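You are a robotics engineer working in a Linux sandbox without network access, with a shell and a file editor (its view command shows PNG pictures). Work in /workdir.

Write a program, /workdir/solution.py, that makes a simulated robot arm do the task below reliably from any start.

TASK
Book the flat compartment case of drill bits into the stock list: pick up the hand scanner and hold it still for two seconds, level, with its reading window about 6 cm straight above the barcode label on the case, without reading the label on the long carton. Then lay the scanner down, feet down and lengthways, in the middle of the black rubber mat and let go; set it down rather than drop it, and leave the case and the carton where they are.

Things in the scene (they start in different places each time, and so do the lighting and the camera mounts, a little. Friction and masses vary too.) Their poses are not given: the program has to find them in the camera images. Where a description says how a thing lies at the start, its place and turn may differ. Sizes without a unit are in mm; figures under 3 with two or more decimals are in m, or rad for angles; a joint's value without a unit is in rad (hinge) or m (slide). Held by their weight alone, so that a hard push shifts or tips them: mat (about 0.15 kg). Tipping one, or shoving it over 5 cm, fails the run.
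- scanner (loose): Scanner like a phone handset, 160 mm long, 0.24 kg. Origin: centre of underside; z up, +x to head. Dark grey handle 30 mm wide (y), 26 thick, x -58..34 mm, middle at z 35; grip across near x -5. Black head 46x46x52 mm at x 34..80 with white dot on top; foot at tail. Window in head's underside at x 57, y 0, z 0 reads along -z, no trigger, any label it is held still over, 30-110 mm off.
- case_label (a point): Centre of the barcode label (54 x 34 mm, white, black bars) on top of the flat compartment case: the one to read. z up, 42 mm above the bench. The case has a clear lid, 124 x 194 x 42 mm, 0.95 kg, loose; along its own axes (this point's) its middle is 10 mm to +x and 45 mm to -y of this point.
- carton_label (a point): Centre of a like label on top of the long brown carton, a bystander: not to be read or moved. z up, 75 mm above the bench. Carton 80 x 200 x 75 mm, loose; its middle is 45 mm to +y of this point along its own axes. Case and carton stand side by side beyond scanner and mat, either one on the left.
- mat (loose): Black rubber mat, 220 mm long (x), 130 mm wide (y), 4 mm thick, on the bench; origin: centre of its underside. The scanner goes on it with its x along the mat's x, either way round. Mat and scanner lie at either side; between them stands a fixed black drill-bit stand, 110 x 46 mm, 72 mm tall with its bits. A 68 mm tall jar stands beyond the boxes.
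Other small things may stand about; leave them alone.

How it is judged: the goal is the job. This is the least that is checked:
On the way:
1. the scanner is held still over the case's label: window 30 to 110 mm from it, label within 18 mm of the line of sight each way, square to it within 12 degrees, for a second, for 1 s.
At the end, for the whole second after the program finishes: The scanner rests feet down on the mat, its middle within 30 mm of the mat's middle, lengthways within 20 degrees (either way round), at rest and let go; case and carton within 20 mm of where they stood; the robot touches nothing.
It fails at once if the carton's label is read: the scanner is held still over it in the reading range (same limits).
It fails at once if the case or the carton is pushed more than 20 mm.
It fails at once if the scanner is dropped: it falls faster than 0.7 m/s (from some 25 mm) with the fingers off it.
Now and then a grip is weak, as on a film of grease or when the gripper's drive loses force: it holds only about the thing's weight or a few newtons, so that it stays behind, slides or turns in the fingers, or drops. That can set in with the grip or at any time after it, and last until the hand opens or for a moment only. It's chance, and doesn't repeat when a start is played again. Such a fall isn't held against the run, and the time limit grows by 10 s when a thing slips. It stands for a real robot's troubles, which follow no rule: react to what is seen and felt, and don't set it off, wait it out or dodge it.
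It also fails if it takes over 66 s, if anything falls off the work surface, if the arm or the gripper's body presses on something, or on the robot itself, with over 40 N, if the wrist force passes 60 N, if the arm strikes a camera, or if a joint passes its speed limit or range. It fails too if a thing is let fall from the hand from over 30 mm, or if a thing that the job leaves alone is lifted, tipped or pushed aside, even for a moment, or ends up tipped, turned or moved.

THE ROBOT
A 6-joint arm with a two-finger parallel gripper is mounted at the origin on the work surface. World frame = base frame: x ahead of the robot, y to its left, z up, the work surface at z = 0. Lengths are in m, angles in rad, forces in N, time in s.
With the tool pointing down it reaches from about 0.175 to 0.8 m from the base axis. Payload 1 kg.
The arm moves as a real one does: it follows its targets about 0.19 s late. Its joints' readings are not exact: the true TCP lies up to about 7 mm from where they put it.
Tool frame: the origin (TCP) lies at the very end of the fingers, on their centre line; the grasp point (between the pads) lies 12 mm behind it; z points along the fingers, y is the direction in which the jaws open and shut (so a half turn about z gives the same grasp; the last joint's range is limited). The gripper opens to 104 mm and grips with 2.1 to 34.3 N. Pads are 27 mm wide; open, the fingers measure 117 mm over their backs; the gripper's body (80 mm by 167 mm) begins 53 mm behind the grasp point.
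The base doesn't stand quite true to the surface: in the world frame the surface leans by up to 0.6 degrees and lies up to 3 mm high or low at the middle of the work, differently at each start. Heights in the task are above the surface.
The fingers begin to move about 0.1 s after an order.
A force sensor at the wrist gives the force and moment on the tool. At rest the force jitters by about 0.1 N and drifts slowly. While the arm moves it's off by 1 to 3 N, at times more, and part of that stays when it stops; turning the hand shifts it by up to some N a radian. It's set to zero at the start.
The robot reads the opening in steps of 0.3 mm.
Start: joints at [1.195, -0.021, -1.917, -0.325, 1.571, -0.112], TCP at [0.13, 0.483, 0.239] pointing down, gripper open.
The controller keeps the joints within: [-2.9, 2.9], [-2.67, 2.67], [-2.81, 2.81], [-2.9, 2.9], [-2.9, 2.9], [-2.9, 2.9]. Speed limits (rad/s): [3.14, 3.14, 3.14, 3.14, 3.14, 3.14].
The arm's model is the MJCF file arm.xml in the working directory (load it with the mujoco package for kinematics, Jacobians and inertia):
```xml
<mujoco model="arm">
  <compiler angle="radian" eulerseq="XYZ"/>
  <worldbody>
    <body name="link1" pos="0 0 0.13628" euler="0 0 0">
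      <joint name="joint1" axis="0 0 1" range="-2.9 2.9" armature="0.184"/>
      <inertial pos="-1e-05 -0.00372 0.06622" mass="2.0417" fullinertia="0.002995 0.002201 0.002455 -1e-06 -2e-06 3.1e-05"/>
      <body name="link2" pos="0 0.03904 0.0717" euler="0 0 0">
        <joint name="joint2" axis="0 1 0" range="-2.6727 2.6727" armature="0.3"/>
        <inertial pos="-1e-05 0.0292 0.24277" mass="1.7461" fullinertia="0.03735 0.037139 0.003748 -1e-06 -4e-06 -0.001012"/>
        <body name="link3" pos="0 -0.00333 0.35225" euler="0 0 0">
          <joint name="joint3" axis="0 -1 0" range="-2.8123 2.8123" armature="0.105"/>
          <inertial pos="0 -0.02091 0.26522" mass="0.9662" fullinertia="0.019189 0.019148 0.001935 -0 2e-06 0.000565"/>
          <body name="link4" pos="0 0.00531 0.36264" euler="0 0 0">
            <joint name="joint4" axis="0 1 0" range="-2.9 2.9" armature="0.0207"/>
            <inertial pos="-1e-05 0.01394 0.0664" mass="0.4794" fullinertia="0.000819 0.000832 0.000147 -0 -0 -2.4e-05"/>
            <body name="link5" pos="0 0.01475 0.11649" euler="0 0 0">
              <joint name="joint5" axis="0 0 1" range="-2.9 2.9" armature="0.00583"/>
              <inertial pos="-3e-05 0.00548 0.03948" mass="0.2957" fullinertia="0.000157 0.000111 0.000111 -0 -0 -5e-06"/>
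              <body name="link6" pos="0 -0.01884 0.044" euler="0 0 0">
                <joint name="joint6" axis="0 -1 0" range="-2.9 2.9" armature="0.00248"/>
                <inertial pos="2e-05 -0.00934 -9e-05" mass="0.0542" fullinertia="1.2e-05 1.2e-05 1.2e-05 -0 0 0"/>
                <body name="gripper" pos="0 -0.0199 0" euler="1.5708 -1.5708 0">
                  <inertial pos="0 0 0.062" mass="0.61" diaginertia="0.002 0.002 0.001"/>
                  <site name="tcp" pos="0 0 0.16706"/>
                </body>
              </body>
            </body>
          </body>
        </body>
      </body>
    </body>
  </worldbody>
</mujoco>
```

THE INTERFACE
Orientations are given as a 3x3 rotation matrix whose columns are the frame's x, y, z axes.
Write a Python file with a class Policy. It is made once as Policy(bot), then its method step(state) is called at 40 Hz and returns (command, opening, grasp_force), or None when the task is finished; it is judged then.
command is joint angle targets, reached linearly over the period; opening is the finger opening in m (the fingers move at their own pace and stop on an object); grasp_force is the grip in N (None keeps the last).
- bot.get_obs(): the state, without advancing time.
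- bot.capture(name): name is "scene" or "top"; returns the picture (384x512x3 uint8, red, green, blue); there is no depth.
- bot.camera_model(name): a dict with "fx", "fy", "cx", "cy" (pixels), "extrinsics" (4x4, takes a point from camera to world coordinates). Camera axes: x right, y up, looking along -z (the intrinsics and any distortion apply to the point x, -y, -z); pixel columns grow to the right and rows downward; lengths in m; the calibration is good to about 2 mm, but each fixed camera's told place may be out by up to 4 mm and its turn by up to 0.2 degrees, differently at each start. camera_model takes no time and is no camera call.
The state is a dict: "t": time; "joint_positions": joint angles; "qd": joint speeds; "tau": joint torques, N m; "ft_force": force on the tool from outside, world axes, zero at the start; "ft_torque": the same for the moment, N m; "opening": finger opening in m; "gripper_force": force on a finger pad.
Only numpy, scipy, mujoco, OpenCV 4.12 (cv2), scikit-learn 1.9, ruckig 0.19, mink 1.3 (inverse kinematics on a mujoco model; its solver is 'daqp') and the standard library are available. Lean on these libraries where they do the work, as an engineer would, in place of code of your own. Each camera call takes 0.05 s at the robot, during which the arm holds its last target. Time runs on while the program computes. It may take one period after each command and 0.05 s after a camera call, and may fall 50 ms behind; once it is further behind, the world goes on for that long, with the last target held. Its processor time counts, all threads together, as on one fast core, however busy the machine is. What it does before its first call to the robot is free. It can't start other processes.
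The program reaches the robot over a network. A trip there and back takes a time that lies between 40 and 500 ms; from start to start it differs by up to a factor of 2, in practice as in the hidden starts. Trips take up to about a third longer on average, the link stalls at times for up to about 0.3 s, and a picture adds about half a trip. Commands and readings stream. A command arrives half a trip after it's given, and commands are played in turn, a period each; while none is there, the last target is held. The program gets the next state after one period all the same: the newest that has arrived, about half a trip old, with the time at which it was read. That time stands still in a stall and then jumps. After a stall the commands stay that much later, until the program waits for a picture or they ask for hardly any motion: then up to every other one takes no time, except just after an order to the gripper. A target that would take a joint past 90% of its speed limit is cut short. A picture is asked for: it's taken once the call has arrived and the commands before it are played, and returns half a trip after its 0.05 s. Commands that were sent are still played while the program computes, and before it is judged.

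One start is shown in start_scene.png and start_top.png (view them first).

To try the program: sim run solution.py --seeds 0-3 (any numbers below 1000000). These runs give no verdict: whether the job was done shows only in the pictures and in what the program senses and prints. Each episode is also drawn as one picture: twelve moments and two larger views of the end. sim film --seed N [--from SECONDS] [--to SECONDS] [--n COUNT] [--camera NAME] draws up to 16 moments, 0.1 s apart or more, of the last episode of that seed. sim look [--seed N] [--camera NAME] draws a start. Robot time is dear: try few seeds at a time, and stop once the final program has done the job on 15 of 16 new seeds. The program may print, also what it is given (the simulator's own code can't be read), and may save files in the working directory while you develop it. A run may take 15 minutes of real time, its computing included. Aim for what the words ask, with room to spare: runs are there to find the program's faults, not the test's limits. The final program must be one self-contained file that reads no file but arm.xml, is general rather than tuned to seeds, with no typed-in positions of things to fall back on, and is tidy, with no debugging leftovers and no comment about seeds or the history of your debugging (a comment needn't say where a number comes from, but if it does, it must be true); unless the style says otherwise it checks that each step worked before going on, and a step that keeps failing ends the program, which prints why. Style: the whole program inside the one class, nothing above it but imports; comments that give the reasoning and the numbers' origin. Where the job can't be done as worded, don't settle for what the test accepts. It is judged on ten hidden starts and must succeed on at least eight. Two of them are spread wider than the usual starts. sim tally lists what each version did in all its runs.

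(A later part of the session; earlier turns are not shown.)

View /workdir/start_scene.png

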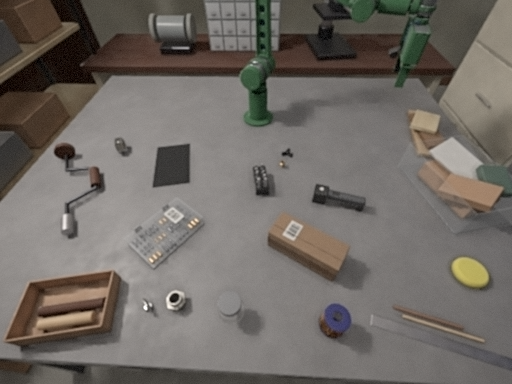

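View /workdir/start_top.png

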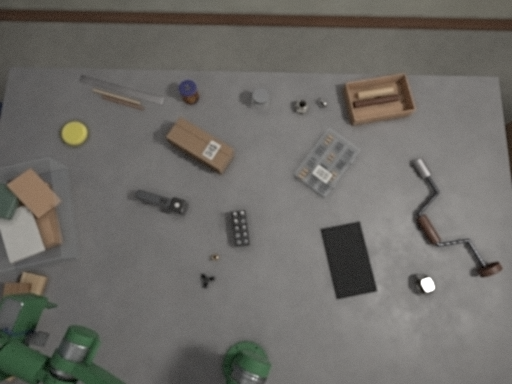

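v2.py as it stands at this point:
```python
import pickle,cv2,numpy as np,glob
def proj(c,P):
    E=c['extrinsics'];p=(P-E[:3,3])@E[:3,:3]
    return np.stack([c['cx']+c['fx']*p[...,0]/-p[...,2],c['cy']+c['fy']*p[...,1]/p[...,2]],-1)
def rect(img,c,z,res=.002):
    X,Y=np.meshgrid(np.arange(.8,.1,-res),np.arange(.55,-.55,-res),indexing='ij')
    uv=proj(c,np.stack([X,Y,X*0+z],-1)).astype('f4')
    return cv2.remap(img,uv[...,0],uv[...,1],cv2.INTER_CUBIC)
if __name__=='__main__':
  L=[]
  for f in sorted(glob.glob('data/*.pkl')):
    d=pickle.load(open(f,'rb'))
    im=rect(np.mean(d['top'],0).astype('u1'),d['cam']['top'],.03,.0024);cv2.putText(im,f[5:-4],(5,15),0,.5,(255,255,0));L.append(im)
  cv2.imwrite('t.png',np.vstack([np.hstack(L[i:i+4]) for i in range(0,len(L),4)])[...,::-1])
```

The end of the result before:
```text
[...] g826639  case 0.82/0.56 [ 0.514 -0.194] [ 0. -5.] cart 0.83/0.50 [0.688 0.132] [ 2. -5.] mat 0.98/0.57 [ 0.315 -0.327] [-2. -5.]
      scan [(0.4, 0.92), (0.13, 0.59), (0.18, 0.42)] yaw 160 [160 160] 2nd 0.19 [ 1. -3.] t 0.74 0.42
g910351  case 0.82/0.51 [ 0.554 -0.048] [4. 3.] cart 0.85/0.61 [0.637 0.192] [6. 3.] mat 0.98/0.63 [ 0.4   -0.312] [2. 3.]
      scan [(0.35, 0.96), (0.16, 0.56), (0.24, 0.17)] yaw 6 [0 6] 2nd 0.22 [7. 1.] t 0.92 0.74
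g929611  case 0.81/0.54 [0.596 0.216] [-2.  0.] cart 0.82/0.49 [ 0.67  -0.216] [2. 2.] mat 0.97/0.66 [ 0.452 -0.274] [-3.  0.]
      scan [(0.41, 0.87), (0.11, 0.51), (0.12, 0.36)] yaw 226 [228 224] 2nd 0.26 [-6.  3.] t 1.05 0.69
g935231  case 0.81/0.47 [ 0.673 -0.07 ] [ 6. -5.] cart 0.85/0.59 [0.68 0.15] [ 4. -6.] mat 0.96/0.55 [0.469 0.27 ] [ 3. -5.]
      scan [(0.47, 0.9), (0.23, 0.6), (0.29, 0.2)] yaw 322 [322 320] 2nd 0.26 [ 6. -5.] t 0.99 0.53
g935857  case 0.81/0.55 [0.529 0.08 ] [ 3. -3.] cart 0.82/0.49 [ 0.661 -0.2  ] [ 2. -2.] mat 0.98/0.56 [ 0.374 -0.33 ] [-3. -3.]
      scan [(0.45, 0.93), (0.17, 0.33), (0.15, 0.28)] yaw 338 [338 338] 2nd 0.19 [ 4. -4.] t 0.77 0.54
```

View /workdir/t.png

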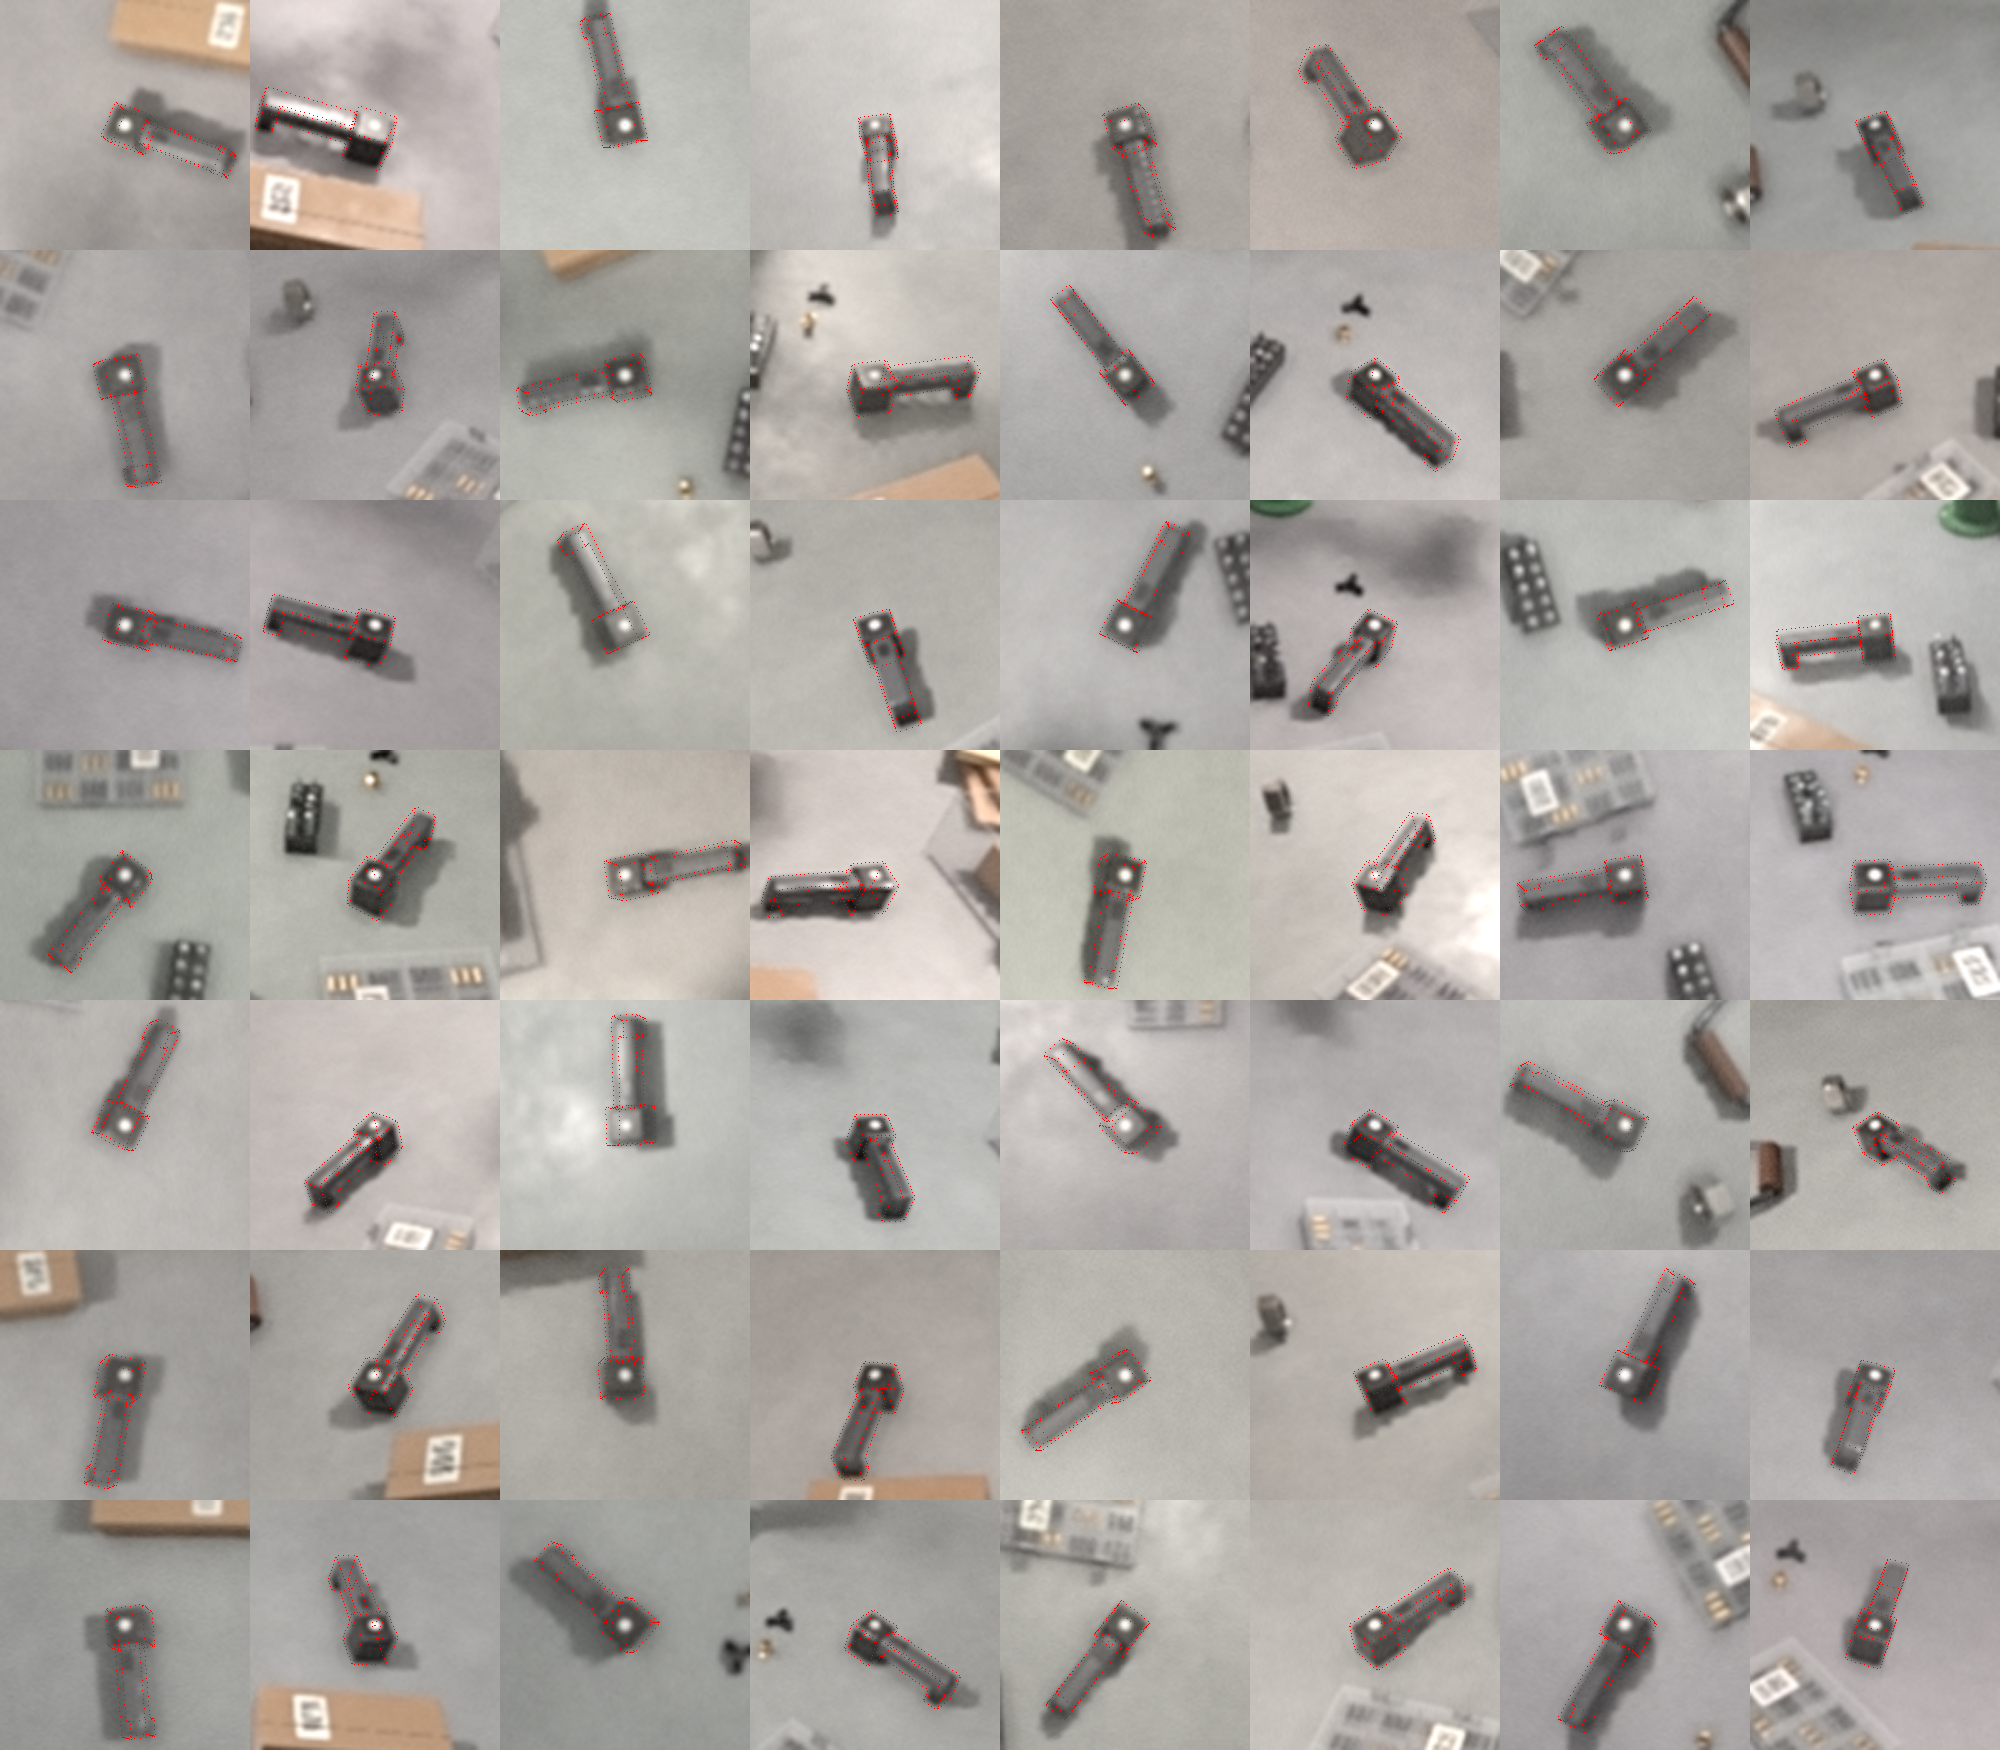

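```bash
cd /workdir; cat > x1.py <<'E'
import sys; sys.path.insert(0,'/workdir')
import numpy as np, mujoco, mink, ruckig, pickle, cv2
from scipy.spatial.transform import Rotation
E
sed 1,3d per.py >> x1.py; cat >> x1.py <<'E'
class Policy(Per):
    def __init__(s,bot):
        s.bot=bot; s.edge_model()
        s.model=mujoco.MjModel.from_xml_path('arm.xml'); s.cfg=mink.Configuration(s.model); s.data=mujoco.MjData(s.model)
        s.task=mink.FrameTask('tcp','site',1.0,0.3)
        s.job=s.run(); s.opening=.066; s.force=30.; s.log=[]; s.shots=[]; s.tag=''
    def step(s,st):
        s.st=st
        try: next(s.job)
        except StopIteration:
            pickle.dump((s.log,s.shots,s.cams),open('logs/%06d.pkl'%(abs(s.cams['top']['extrinsics'][0,3]*1e9)%1e6),'wb')); return None
        s.log.append((s.tag,dict(st),s.pose.copy(),s.fk(st['joint_positions'])))
        return s.cfg.q.copy(),s.opening,s.force
    def fk(s,q):
        s.data.qpos[:]=q; mujoco.mj_kinematics(s.model,s.data); R=s.data.site_xmat[0].reshape(3,3)
        return np.r_[s.data.site_xpos[0]-.012*R[:,2],np.arctan2(R[1,0],R[0,0])]
    def aim(s,p):
        s.pose=p; R=Rotation.from_euler('ZX',[p[3],np.pi]).as_matrix()
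        s.task.set_target(mink.SE3.from_rotation_and_translation(mink.SO3.from_matrix(R),p[:3]+.012*R[:,2]))
        for _ in range(2): s.cfg.integrate_inplace(mink.solve_ik(s.cfg,[s.task],1.,'daqp',1e-6),1.)
    def wrap(s,a): return (a+np.pi)%(2*np.pi)-np.pi
    def pol(s,p):
        a=np.arctan2(p[1],p[0]); return [np.hypot(*p[:2]),a,p[2],s.wrap(p[3]-a)]
    def move(s,goal,v=.3,until=None):
        i=ruckig.InputParameter(4); i.current_position=s.pol(s.pose); i.target_position=s.pol(goal)
        i.max_velocity=[v,v/.4,v,1.5]; i.max_acceleration=[.8,1.6,.8,4]; i.max_jerk=[5,10,5,25]
        T=ruckig.Trajectory(4); ruckig.Ruckig(4).calculate(i,T)
        for t in np.arange(.025,T.duration+.025,.025):
            r,a,z,w=T.at_time(min(t,T.duration))[0]; s.aim(np.array([r*np.cos(a),r*np.sin(a),z,a+w])); yield
            if until and until(): return
    def wait(s,t):
        for _ in range(round(t*40)): yield
    def look(s):
        c={n:s.bot.capture(n) for n in s.CAMERAS}; s.shots.append((s.tag,c,s.fk(s.st['joint_positions']))); return {n:c[n].astype('f4') for n in c}
    def run(s):
        s.cams={n:s.bot.camera_model(n) for n in s.CAMERAS}
        s.cfg.update(s.st['joint_positions']); s.pose=s.fk(s.cfg.q)
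        col=s.look();V={n:col[n].mean(2) for n in col};W={n:col[n].min(2) for n in col}
        o=s.find_flat(W,[(.054,.034,1),(.042,.02,-.8)],.033,.042,.003,12)[0]; lab=(o['top'][0]+o['scene'][0])/2
        o=s.find_flat(V,[(.22,.13,-1)],.135,.004,.006,18)[0]; mat=(o['top'][0]+o['scene'][0])/2; my=o['top'][1]
        G={n:s.grads(V[n]) for n in V}
        yaws=np.radians(np.arange(0,360,2.));R=Rotation.from_euler('z',yaws[:,None]).as_matrix()
        P=s.dots(W,.052,np.array([.45,0]),(.35,.6))[0][1]
        k=np.array([s.edge_score(G,R,P[n]-R@s.DOT)[k] for k,n in enumerate(s.CAMERAS)]).mean(0).argmax()
        g=(P['top']+P['scene'])/2-R[k]@[.062,0,.016]; yaw=yaws[k]
        flip=np.pi*(abs(s.pol([*g,yaw])[3])>2.6)
        print(lab,mat,g,yaw,flip)
        s.tag='app'; yield from s.move([*g[:2],.13,yaw+flip]); yield from s.wait(.6)
        s.tag='down'; yield from s.move([*g,yaw+flip],.1); yield from s.wait(.8); s.look()
        s.tag='close'; s.opening=0; yield from s.wait(1.5); s.look()
        s.tag='lift'; yield from s.move([*g[:2],.055,yaw+flip],.1); yield from s.wait(1); s.look()
        s.tag='lift2'; yield from s.move([*g[:2],.165,yaw+flip],.2)
        az=np.arctan2(lab[1],lab[0]); h=az-np.sign(az+.1)*1.3
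        p=lab[:2]-.062*np.array([np.cos(h),np.sin(h)])
        s.tag='carry'; yield from s.move([*p,.165,h+flip]); yield from s.move([*p,.138,h+flip]); yield from s.wait(.8)
        s.tag='read'; s.look(); yield from s.wait(2); s.look()
        if np.cos(my+flip)<0: my+=np.pi
        p=mat[:2]-.005*np.array([np.cos(my),np.sin(my)])
        s.tag='carry2'; yield from s.move([*s.pose[:2],.165,h+flip]); yield from s.move([*p,.165,my+flip]); yield from s.move([*p,.058,my+flip],.15); yield from s.wait(.8); s.look()
        f0=s.st['ft_force'][2]
        s.tag='place'; yield from s.move([*p,.025,my+flip],.01,lambda:s.st['ft_force'][2]-f0>4); yield from s.wait(1)
        s.tag='open'; s.opening=.066; yield from s.wait(1)
        s.tag='up'; yield from s.move([*p,.16,my+flip],.2); yield from s.wait(.5); s.look()
E
mkdir -p logs; sim run x1.py --seeds 0-3; ls logs pics
```

```text
seed 0: ran (28.12 s, 0.18 s of it while the program computed)
  peaks (forces smoothed over 0.04 s; joint_speed as a share of its limit): {'wrist_N': 9.35, 'joint_speed': 0.39}
  printed:
    [0.6595 0.207  0.042 ] [0.51175 0.39825 0.004  ] [ 0.38475576 -0.35449992  0.036     ] 3.735004599267865 0.0
seed 1: ran (26.39 s, 0.35 s of it while the program computed)
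  peaks (forces smoothed over 0.04 s; joint_speed as a share of its limit): {'wrist_N': 13.47, 'joint_speed': 0.45}
  printed:
    [ 0.65125 -0.1005   0.042  ] [ 0.502   -0.30975  0.004  ] [0.49532024 0.23811249 0.036     ] 1.1868238913561442 0.0
seed 2: ran (28.03 s, 0.23 s of it while the program computed)
  peaks (forces smoothed over 0.04 s; joint_speed as a share of its limit): {'wrist_N': 29.22, 'joint_speed': 0.49}
  printed:
    [ 0.60175 -0.07125  0.042  ] [0.4135  0.29625 0.004  ] [ 0.47653995 -0.23701898  0.036     ] 2.199114857512855 3.141592653589793
seed 3: ran (27.38 s, 0.3 s of it while the program computed)
  peaks (forces smoothed over 0.04 s; joint_speed as a share of its limit): {'wrist_N': 20.08, 'joint_speed': 0.48}
  printed:
    [0.70225 0.0525  0.042  ] [ 0.4225  -0.20025  0.004  ] [0.48288334 0.17476031 0.036     ] 3.839724354387525 3.141592653589793
seed 0 drawn, picture: /workdir/pics/film_32_0.png
seed 1 drawn, picture: /workdir/pics/film_32_1.png
seed 2 drawn, picture: /workdir/pics/film_32_2.png
seed 3 drawn, picture: /workdir/pics/film_32_3.png
4 run
logs:
143714.pkl
246393.pkl
460975.pkl
768022.pkl

pics:
film_32_0.png
film_32_1.png
film_32_2.png
film_32_3.png
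look_1.png
look_2.png
```

View /workdir/pics/film_32_2.png

```bash
cd /workdir; python -c "import matplotlib; print(1)"; cat > pl.py <<'E'
import pickle,glob,numpy as np,sys,cv2
from v2 import proj
np.set_printoptions(precision=3,suppress=True,linewidth=200)
rows=[]
for f in sorted(glob.glob('logs/*.pkl')):
    log,shots,cams=pickle.load(open(f,'rb'));print(f)
    for i,(tag,st,p,fk) in enumerate(log):
        if i==len(log)-1 or log[i+1][0]!=tag or (tag=='place' and i%8==0 and i>len(log)-230):
            print(tag.ljust(6),round(st['t'],2),(fk-p)[:3]*1000,'z',round(fk[2]*1000,1),st['ft_force'],st['ft_torque'],round(st['opening'],4),round(st['gripper_force'],1))
    for n in('top','scene'):
        r=[]
        for tag,c,fk in shots[1:]:
            u,v=proj(cams[n],fk[:3]);r.append(cv2.resize(cv2.getRectSubPix(c[n],(110,110),(u,v)),(260,260),interpolation=cv2.INTER_CUBIC))
        rows.append(np.hstack(r))
cv2.imwrite('t.png',(np.vstack(rows)[...,::-1]*1.4).clip(0,255))
E
python pl.py
```

View /workdir/t.png

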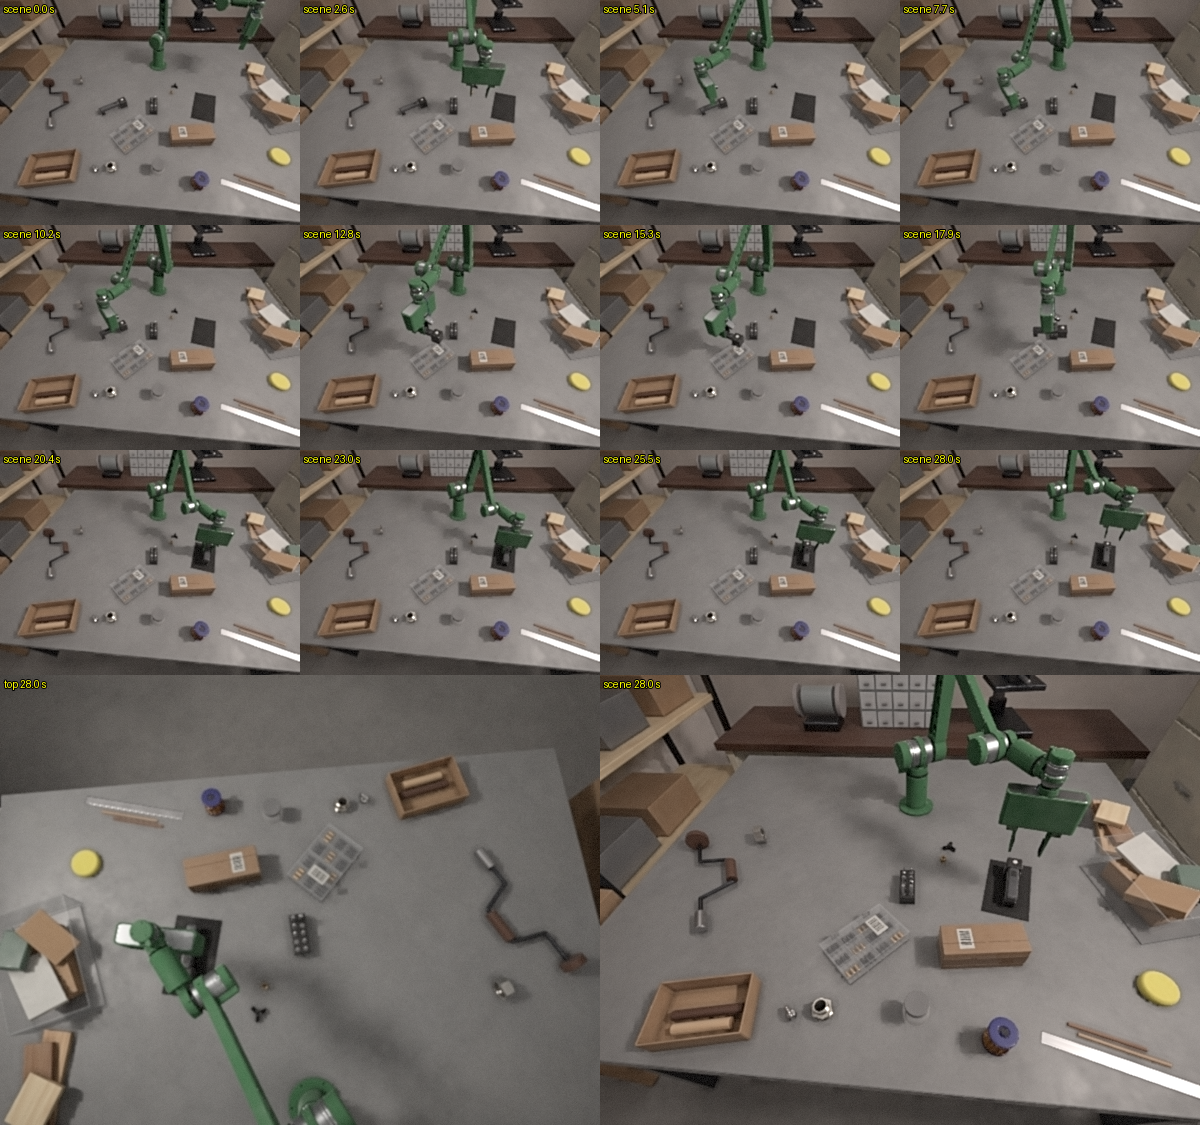

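```text
logs/143714.pkl
app    3.09 [-0.139  0.602  0.118] z 130.1 [-0.227 -0.075 -0.247] [-0.011 -0.    -0.007] 0.0661 0.0
down   5.12 [ 0.04  -0.008  0.054] z 36.1 [-0.108 -0.107 -0.037] [-0.011 -0.    -0.006] 0.0661 0.0
close  6.92 [-0.332  0.898 -0.049] z 36.0 [ 0.247 -0.148 -0.74 ] [ 0.069 -0.039 -0.006] 0.0298 30.0
lift   8.72 [-0.006 -0.158 -0.059] z 54.9 [ 0.026 -0.168 -3.432] [ 0.024 -0.047 -0.008] 0.0298 30.0
lift2  10.02 [  0.853   0.212 -17.228] z 147.8 [-0.151  0.393 -3.37 ] [ 0.023 -0.042  0.001] 0.0298 30.0
carry  12.87 [ 0.121 -0.479  0.087] z 138.1 [-0.276 -0.097 -3.223] [0.052 0.034 0.007] 0.0298 30.0
read   15.2 [-0.105  0.668  0.006] z 138.0 [-0.115 -0.054 -3.347] [0.054 0.025 0.005] 0.0298 30.0
carry2 19.54 [ 0.064 -0.04   0.099] z 58.1 [ 0.06  -0.301 -3.046] [-0.03  -0.068 -0.006] 0.0298 30.0
place  20.14 [ 0.018 -0.042  2.002] z 57.9 [-0.076 -0.272 -3.163] [-0.022 -0.067 -0.007] 0.0298 30.0
place  20.33 [-0.024 -0.019  2.73 ] z 56.7 [-0.359 -0.164 -3.04 ] [-0.032 -0.064 -0.007] 0.0298 30.0
place  20.54 [-0.019 -0.017  2.813] z 54.8 [ 0.265 -0.182 -3.046] [-0.021 -0.069 -0.013] 0.0298 30.0
place  20.73 [-0.013 -0.022  2.92 ] z 52.9 [-0.426 -0.331 -3.073] [-0.024 -0.065 -0.004] 0.0298 30.0
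place  20.94 [-0.009 -0.028  2.845] z 50.8 [ 0.172 -0.04  -3.035] [-0.025 -0.062  0.005] 0.0298 30.0
place  21.12 [-0.009 -0.029  3.016] z 49.0 [ 0.119 -0.057 -3.13 ] [-0.019 -0.06  -0.005] 0.0298 30.0
place  21.35 [-0.012 -0.043  2.769] z 46.7 [-0.109 -0.183 -3.197] [-0.023 -0.064  0.006] 0.0298 30.0
place  21.54 [-0.007 -0.036  2.853] z 44.8 [-0.299 -0.26  -3.22 ] [-0.028 -0.076 -0.   ] 0.0298 30.0
place  21.74 [-0.007 -0.033  2.851] z 42.8 [ 0.301 -0.302 -2.967] [-0.025 -0.066 -0.005] 0.0298 30.0
place  21.94 [-0.007 -0.045  2.859] z 40.8 [-0.069  0.054 -2.853] [-0.016 -0.07   0.005] 0.0298 30.0
place  22.13 [-0.006 -0.046  2.943] z 38.9 [ 0.156 -0.275 -3.246] [-0.025 -0.061  0.002] 0.0298 29.9
place  22.34 [ 0.839 -0.496  2.739] z 38.7 [-8.834  4.663 13.091] [ 1.174  1.726 -0.004] 0.0298 30.0
place  22.54 [ 1.133 -0.662  2.72 ] z 38.7 [-10.292   5.288  15.8  ] [1.4   2.078 0.005] 0.0298 30.0
place  22.74 [ 1.142 -0.67   2.714] z 38.7 [-10.254   5.284  16.262] [1.456 2.137 0.   ] 0.0298 30.0
place  22.94 [ 1.144 -0.668  2.719] z 38.7 [-10.509   5.408  16.351] [ 1.454  2.138 -0.003] 0.0298 30.0
place  23.14 [ 1.145 -0.678  2.725] z 38.7 [-10.555   5.362  16.24 ] [1.456 2.145 0.001] 0.0298 30.0
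open   24.14 [ 0.024 -0.085  0.001] z 35.9 [ 0.039 -0.049 -0.268] [-0.019 -0.006 -0.001] 0.0661 0.0
up     25.69 [-0.297  0.129 -0.648] z 159.4 [ 0.141 -0.408 -0.156] [-0.013 -0.01   0.001] 0.0661 0.0
logs/246393.pkl
app    2.78 [-0.707  1.348  0.085] z 130.1 [-0.022  0.351  0.266] [-0.002  0.002  0.003] 0.0661 0.0
down   4.81 [ 0.056 -0.015  0.059] z 36.1 [-0.169  0.12  -0.051] [ 0.01   0.002 -0.006] 0.0661 0.0
close  6.58 [ 0.584 -0.933  0.174] z 36.2 [-0.238 -0.333  3.518] [-0.05   0.104  0.013] 0.03 29.9
lift   8.35 [-0.039 -0.068 -0.061] z 54.9 [ 0.133 -0.017 -2.895] [-0.037  0.022 -0.002] 0.03 29.8
lift2  9.58 [  0.897   0.285 -14.793] z 150.2 [-0.21   0.826 -1.666] [-0.032  0.029  0.002] 0.03 29.9
carry  12.53 [ 0.029 -0.008  0.066] z 138.1 [-0.014 -0.136 -2.884] [-0.023  0.02   0.002] 0.03 29.8
read   14.8 [ 0.006  0.003 -0.   ] z 138.0 [-0.095  0.072 -2.843] [-0.037  0.009 -0.006] 0.03 29.8
carry2 18.65 [ 0.066 -0.011  0.096] z 58.1 [-0.435  0.004 -2.858] [-0.01   0.036 -0.   ] 0.03 29.8
place  19.01 [0.035 0.011 0.576] z 58.0 [-0.435 -0.226 -2.719] [-0.002  0.023  0.001] 0.03 29.8
place  19.21 [ 0.056 -0.035  2.308] z 57.8 [-0.464 -0.175 -2.824] [-0.01   0.032 -0.009] 0.03 29.8
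place  19.41 [-0.004  0.018  2.615] z 56.1 [-0.16  -0.11  -2.936] [ 0.003  0.035 -0.004] 0.03 29.8
place  19.61 [-0.01   0.009  2.651] z 54.1 [-0.524 -0.097 -2.872] [-0.004  0.034 -0.003] 0.03 29.8
place  19.81 [-0.004 -0.002  2.676] z 52.1 [-0.338 -0.456 -2.896] [-0.008  0.04  -0.004] 0.03 29.8
place  20.01 [ 0.005 -0.004  2.687] z 50.1 [-0.502  0.058 -3.025] [-0.01   0.039 -0.003] 0.03 29.8
place  20.21 [ 0.002 -0.004  2.687] z 48.1 [-0.559  0.194 -2.88 ] [-0.005  0.04  -0.006] 0.03 29.8
place  20.41 [-0.003 -0.008  2.683] z 46.1 [-0.427  0.171 -3.178] [-0.003  0.039  0.007] 0.03 29.8
place  20.61 [-0.001 -0.016  2.683] z 44.1 [-0.535 -0.266 -3.012] [-0.015  0.048  0.   ] 0.03 29.8
place  20.81 [-0.001 -0.011  2.685] z 42.1 [-0.567 -0.299 -2.685] [-0.012  0.041 -0.012] 0.03 29.8
place  21.01 [ 0.175 -0.09   3.009] z 40.5 [-0.847  0.806 -0.663] [ 0.12   0.29  -0.056] 0.03 29.8
place  21.2 [ 0.764 -0.227  3.11 ] z 40.1 [-6.229  4.311  8.101] [0.757 1.43  0.004] 0.0298 29.9
place  21.41 [ 1.15  -0.431  3.078] z 40.0 [-7.278  4.602 10.042] [ 0.831  1.634 -0.016] 0.0298 30.0
place  21.6 [ 1.187 -0.464  3.081] z 40.0 [-7.672  4.65  10.345] [ 0.862  1.67  -0.003] 0.0298 30.0
place  21.8 [ 1.188 -0.45   3.074] z 40.0 [-7.692  4.733 10.632] [ 0.866  1.675 -0.004] 0.0298 30.0
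place  22.01 [ 1.189 -0.462  3.078] z 40.0 [-7.448  4.736 10.465] [ 0.866  1.677 -0.009] 0.0298 30.0
place  22.06 [ 1.193 -0.448  3.073] z 40.0 [-7.825  4.759 10.328] [ 0.857  1.68  -0.004] 0.0298 30.0
open   23.06 [ 0.052 -0.111 -0.022] z 36.9 [-0.451  0.344  0.206] [-0.006 -0.008  0.003] 0.0661 0.0
up     24.61 [-0.28   0.028 -0.588] z 159.4 [-0.195  0.146  0.063] [-0.007 -0.003  0.004] 0.0661 0.0
logs/460975.pkl
app    4.37 [ 0.259  0.487 -0.026] z 130.0 [-0.729 -0.587 -0.115] [-0.038  0.034 -0.007] 0.0661 0.0
down   6.39 [ 0.006 -0.056  0.061] z 36.1 [-0.513 -0.883  0.196] [-0.043  0.039 -0.011] 0.0661 0.0
close  8.17 [ 0.054  0.146 -0.107] z 35.9 [-0.705 -0.575  1.5  ] [ 0.067  0.113 -0.007] 0.0298 30.0
lift   9.91 [-0.051 -0.005 -0.035] z 55.0 [-0.729 -1.027 -2.488] [-0.019  0.003 -0.001] 0.0298 30.0
lift2  11.15 [  0.576  -0.701 -13.931] z 151.1 [-1.142 -0.757 -2.363] [-0.019  0.012  0.002] 0.0298 30.0
carry  14.68 [0.021 0.024 0.063] z 138.1 [ 0.201 -0.935 -2.417] [-0.019  0.017 -0.01 ] 0.0298 30.0
read   16.94 [0.001 0.001 0.005] z 138.0 [-0.046 -0.948 -2.325] [-0.013  0.007 -0.007] 0.0298 30.0
carry2 20.76 [0.066 0.005 0.117] z 58.1 [ 0.861 -0.409 -2.44 ] [-0.032  0.009 -0.001] 0.0298 30.0
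place  21.19 [0.008 0.015 1.317] z 58.0 [ 0.768 -0.422 -2.299] [-0.019  0.014 -0.007] 0.0298 30.0
place  21.39 [0.029 0.017 2.525] z 57.2 [ 0.483 -0.25  -2.194] [-0.017  0.009 -0.007] 0.0298 30.0
place  21.59 [-0.026 -0.002  2.625] z 55.3 [ 0.595 -0.246 -2.596] [-0.022  0.011 -0.01 ] 0.0298 30.0
place  21.79 [-0.015  0.009  2.668] z 53.4 [ 0.656  0.197 -2.357] [-0.016  0.004 -0.009] 0.0298 30.0
place  21.99 [-0.015  0.012  2.67 ] z 51.4 [ 0.549 -0.266 -2.139] [-0.012  0.013 -0.01 ] 0.0298 30.0
place  22.15 [-0.007  0.017  3.099] z 49.8 [ 0.326 -0.06  -2.505] [-0.014  0.013 -0.012] 0.0298 30.0
place  22.39 [-0.045 -0.009  3.049] z 47.7 [ 0.432 -0.17  -2.442] [-0.012  0.018 -0.01 ] 0.0298 30.0
place  22.6 [0.047 0.056 4.221] z 46.9 [ 0.292 -0.025 -2.165] [-0.014  0.009 -0.013] 0.0298 30.0
place  22.79 [-0.01   0.012  4.404] z 45.1 [ 0.614 -0.157 -2.509] [-0.01   0.013 -0.012] 0.0298 30.0
place  22.99 [-0.01   0.016  4.429] z 43.1 [ 0.329 -0.04  -2.327] [-0.02   0.017 -0.005] 0.0298 30.0
place  23.19 [0.69  0.458 4.184] z 42.9 [-3.278 -2.898  5.246] [-0.452  0.654 -0.001] 0.0298 30.0
place  23.39 [1.469 0.714 3.813] z 42.5 [-3.578 -2.697  7.505] [-0.451  0.633 -0.013] 0.0298 30.0
place  23.59 [1.689 0.738 3.647] z 42.3 [-3.478 -2.915  8.336] [-0.474  0.666 -0.006] 0.0298 30.0
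place  23.79 [1.725 0.732 3.637] z 42.3 [-3.663 -2.82   8.134] [-0.455  0.645 -0.006] 0.0298 30.0
place  23.99 [1.722 0.736 3.637] z 42.3 [-3.572 -2.84   8.166] [-0.445  0.644  0.001] 0.0298 30.0
open   24.99 [-0.071  0.069 -0.17 ] z 38.5 [ 0.238 -0.33   0.409] [-0.012 -0.029 -0.008] 0.0661 0.0
up     26.52 [-0.216  0.023 -0.746] z 159.3 [ 0.216 -0.202  0.132] [-0.026 -0.019 -0.001] 0.0661 0.0
logs/768022.pkl
app    4.17 [0.795 1.768 0.011] z 130.0 [-0.73  -0.174  0.272] [-0.025  0.003  0.003] 0.0661 0.0
down   6.2 [ 0.028 -0.106  0.115] z 36.1 [-0.046 -0.02   0.185] [-0.019 -0.003  0.003] 0.0661 0.0
close  7.97 [-0.041 -0.025 -0.035] z 36.0 [-0.507 -0.739  0.054] [-0.117  0.031 -0.001] 0.0298 29.9
lift   9.79 [-0.045 -0.034 -0.022] z 55.0 [-0.295 -0.142 -2.07 ] [-0.056 -0.026  0.008] 0.0298 29.9
lift2  11.07 [  0.726  -0.51  -14.89 ] z 150.1 [-0.002 -0.084 -1.051] [-0.046 -0.025 -0.006] 0.0298 29.9
carry  13.82 [ 0.031 -0.006  0.06 ] z 138.1 [-0.167 -0.105 -1.937] [-0.067  0.032  0.001] 0.0298 29.9
read   16.12 [ 0.005 -0.001  0.004] z 138.0 [-0.142  0.126 -2.254] [-0.064  0.029 -0.004] 0.0298 29.9
carry2 20.62 [0.091 0.043 0.169] z 58.2 [-0.354 -0.238 -2.377] [-0.024 -0.039 -0.003] 0.0298 29.9
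place  21.01 [0.013 0.011 0.332] z 58.0 [-0.133 -0.19  -2.2  ] [-0.015 -0.047 -0.007] 0.0298 29.9
place  21.22 [0.054 0.037 2.146] z 57.8 [-0.333  0.228 -2.172] [-0.021 -0.051 -0.005] 0.0298 29.9
place  21.42 [-0.012 -0.     2.592] z 56.3 [ 0.041  0.017 -2.302] [-0.022 -0.051 -0.   ] 0.0298 29.9
place  21.61 [-0.015  0.004  2.741] z 54.4 [-0.313 -0.187 -2.343] [-0.006 -0.04  -0.005] 0.0298 29.9
place  21.82 [-0.01   0.002  2.691] z 52.4 [ 0.083 -0.288 -2.116] [-0.023 -0.049 -0.012] 0.0298 29.9
place  22.02 [0.006 0.013 2.769] z 50.5 [ 0.09  -0.807 -2.135] [-0.022 -0.043 -0.011] 0.0298 29.9
place  22.22 [-0.004  0.012  2.767] z 48.5 [ 0.162 -0.113 -2.003] [-0.017 -0.046 -0.004] 0.0298 29.9
place  22.4 [0.003 0.009 2.936] z 46.6 [-0.159 -0.435 -1.92 ] [-0.031 -0.052 -0.007] 0.0298 29.9
place  22.6 [-0.008  0.022  2.931] z 44.6 [-0.246 -0.699 -2.308] [-0.022 -0.048 -0.003] 0.0298 29.9
place  22.82 [0.203 0.427 3.2  ] z 43.6 [-9.042 -4.561 10.974] [-0.967  1.491 -0.127] 0.0298 29.9
place  23.01 [0.219 0.451 3.13 ] z 43.6 [-16.358  -8.793  20.878] [-1.878  2.879 -0.196] 0.0298 29.9
place  23.21 [0.22  0.452 3.127] z 43.6 [-17.096  -9.27   22.122] [-1.983  3.06  -0.208] 0.0298 29.9
place  23.42 [0.223 0.44  3.117] z 43.6 [-17.245  -9.359  22.158] [-1.998  3.079 -0.215] 0.0298 29.9
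place  23.62 [0.221 0.448 3.123] z 43.6 [-17.162  -9.499  22.291] [-2.001  3.083 -0.195] 0.0298 29.9
place  23.74 [0.215 0.448 3.12 ] z 43.6 [-17.278  -9.31   22.372] [-2.016  3.079 -0.205] 0.0298 29.9
open   24.74 [-0.554  0.404 -0.276] z 40.2 [-0.169 -0.301  0.319] [-0.014 -0.011  0.008] 0.0661 0.0
up     26.27 [-0.216 -0.034 -0.703] z 159.3 [-0.384 -0.341 -0.166] [-0.006 -0.005  0.   ] 0.0661 0.0
Traceback (most recent call last):
  File "<string>", line 1, in <module>
    import matplotlib; print(1)
    ^^^^^^^^^^^^^^^^^
ModuleNotFoundError: No module named 'matplotlib'
[ WARN:0@4.956] global loadsave.cpp:1063 imwrite_ Unsupported depth image for selected encoder is fallbacked to CV_8U.
```

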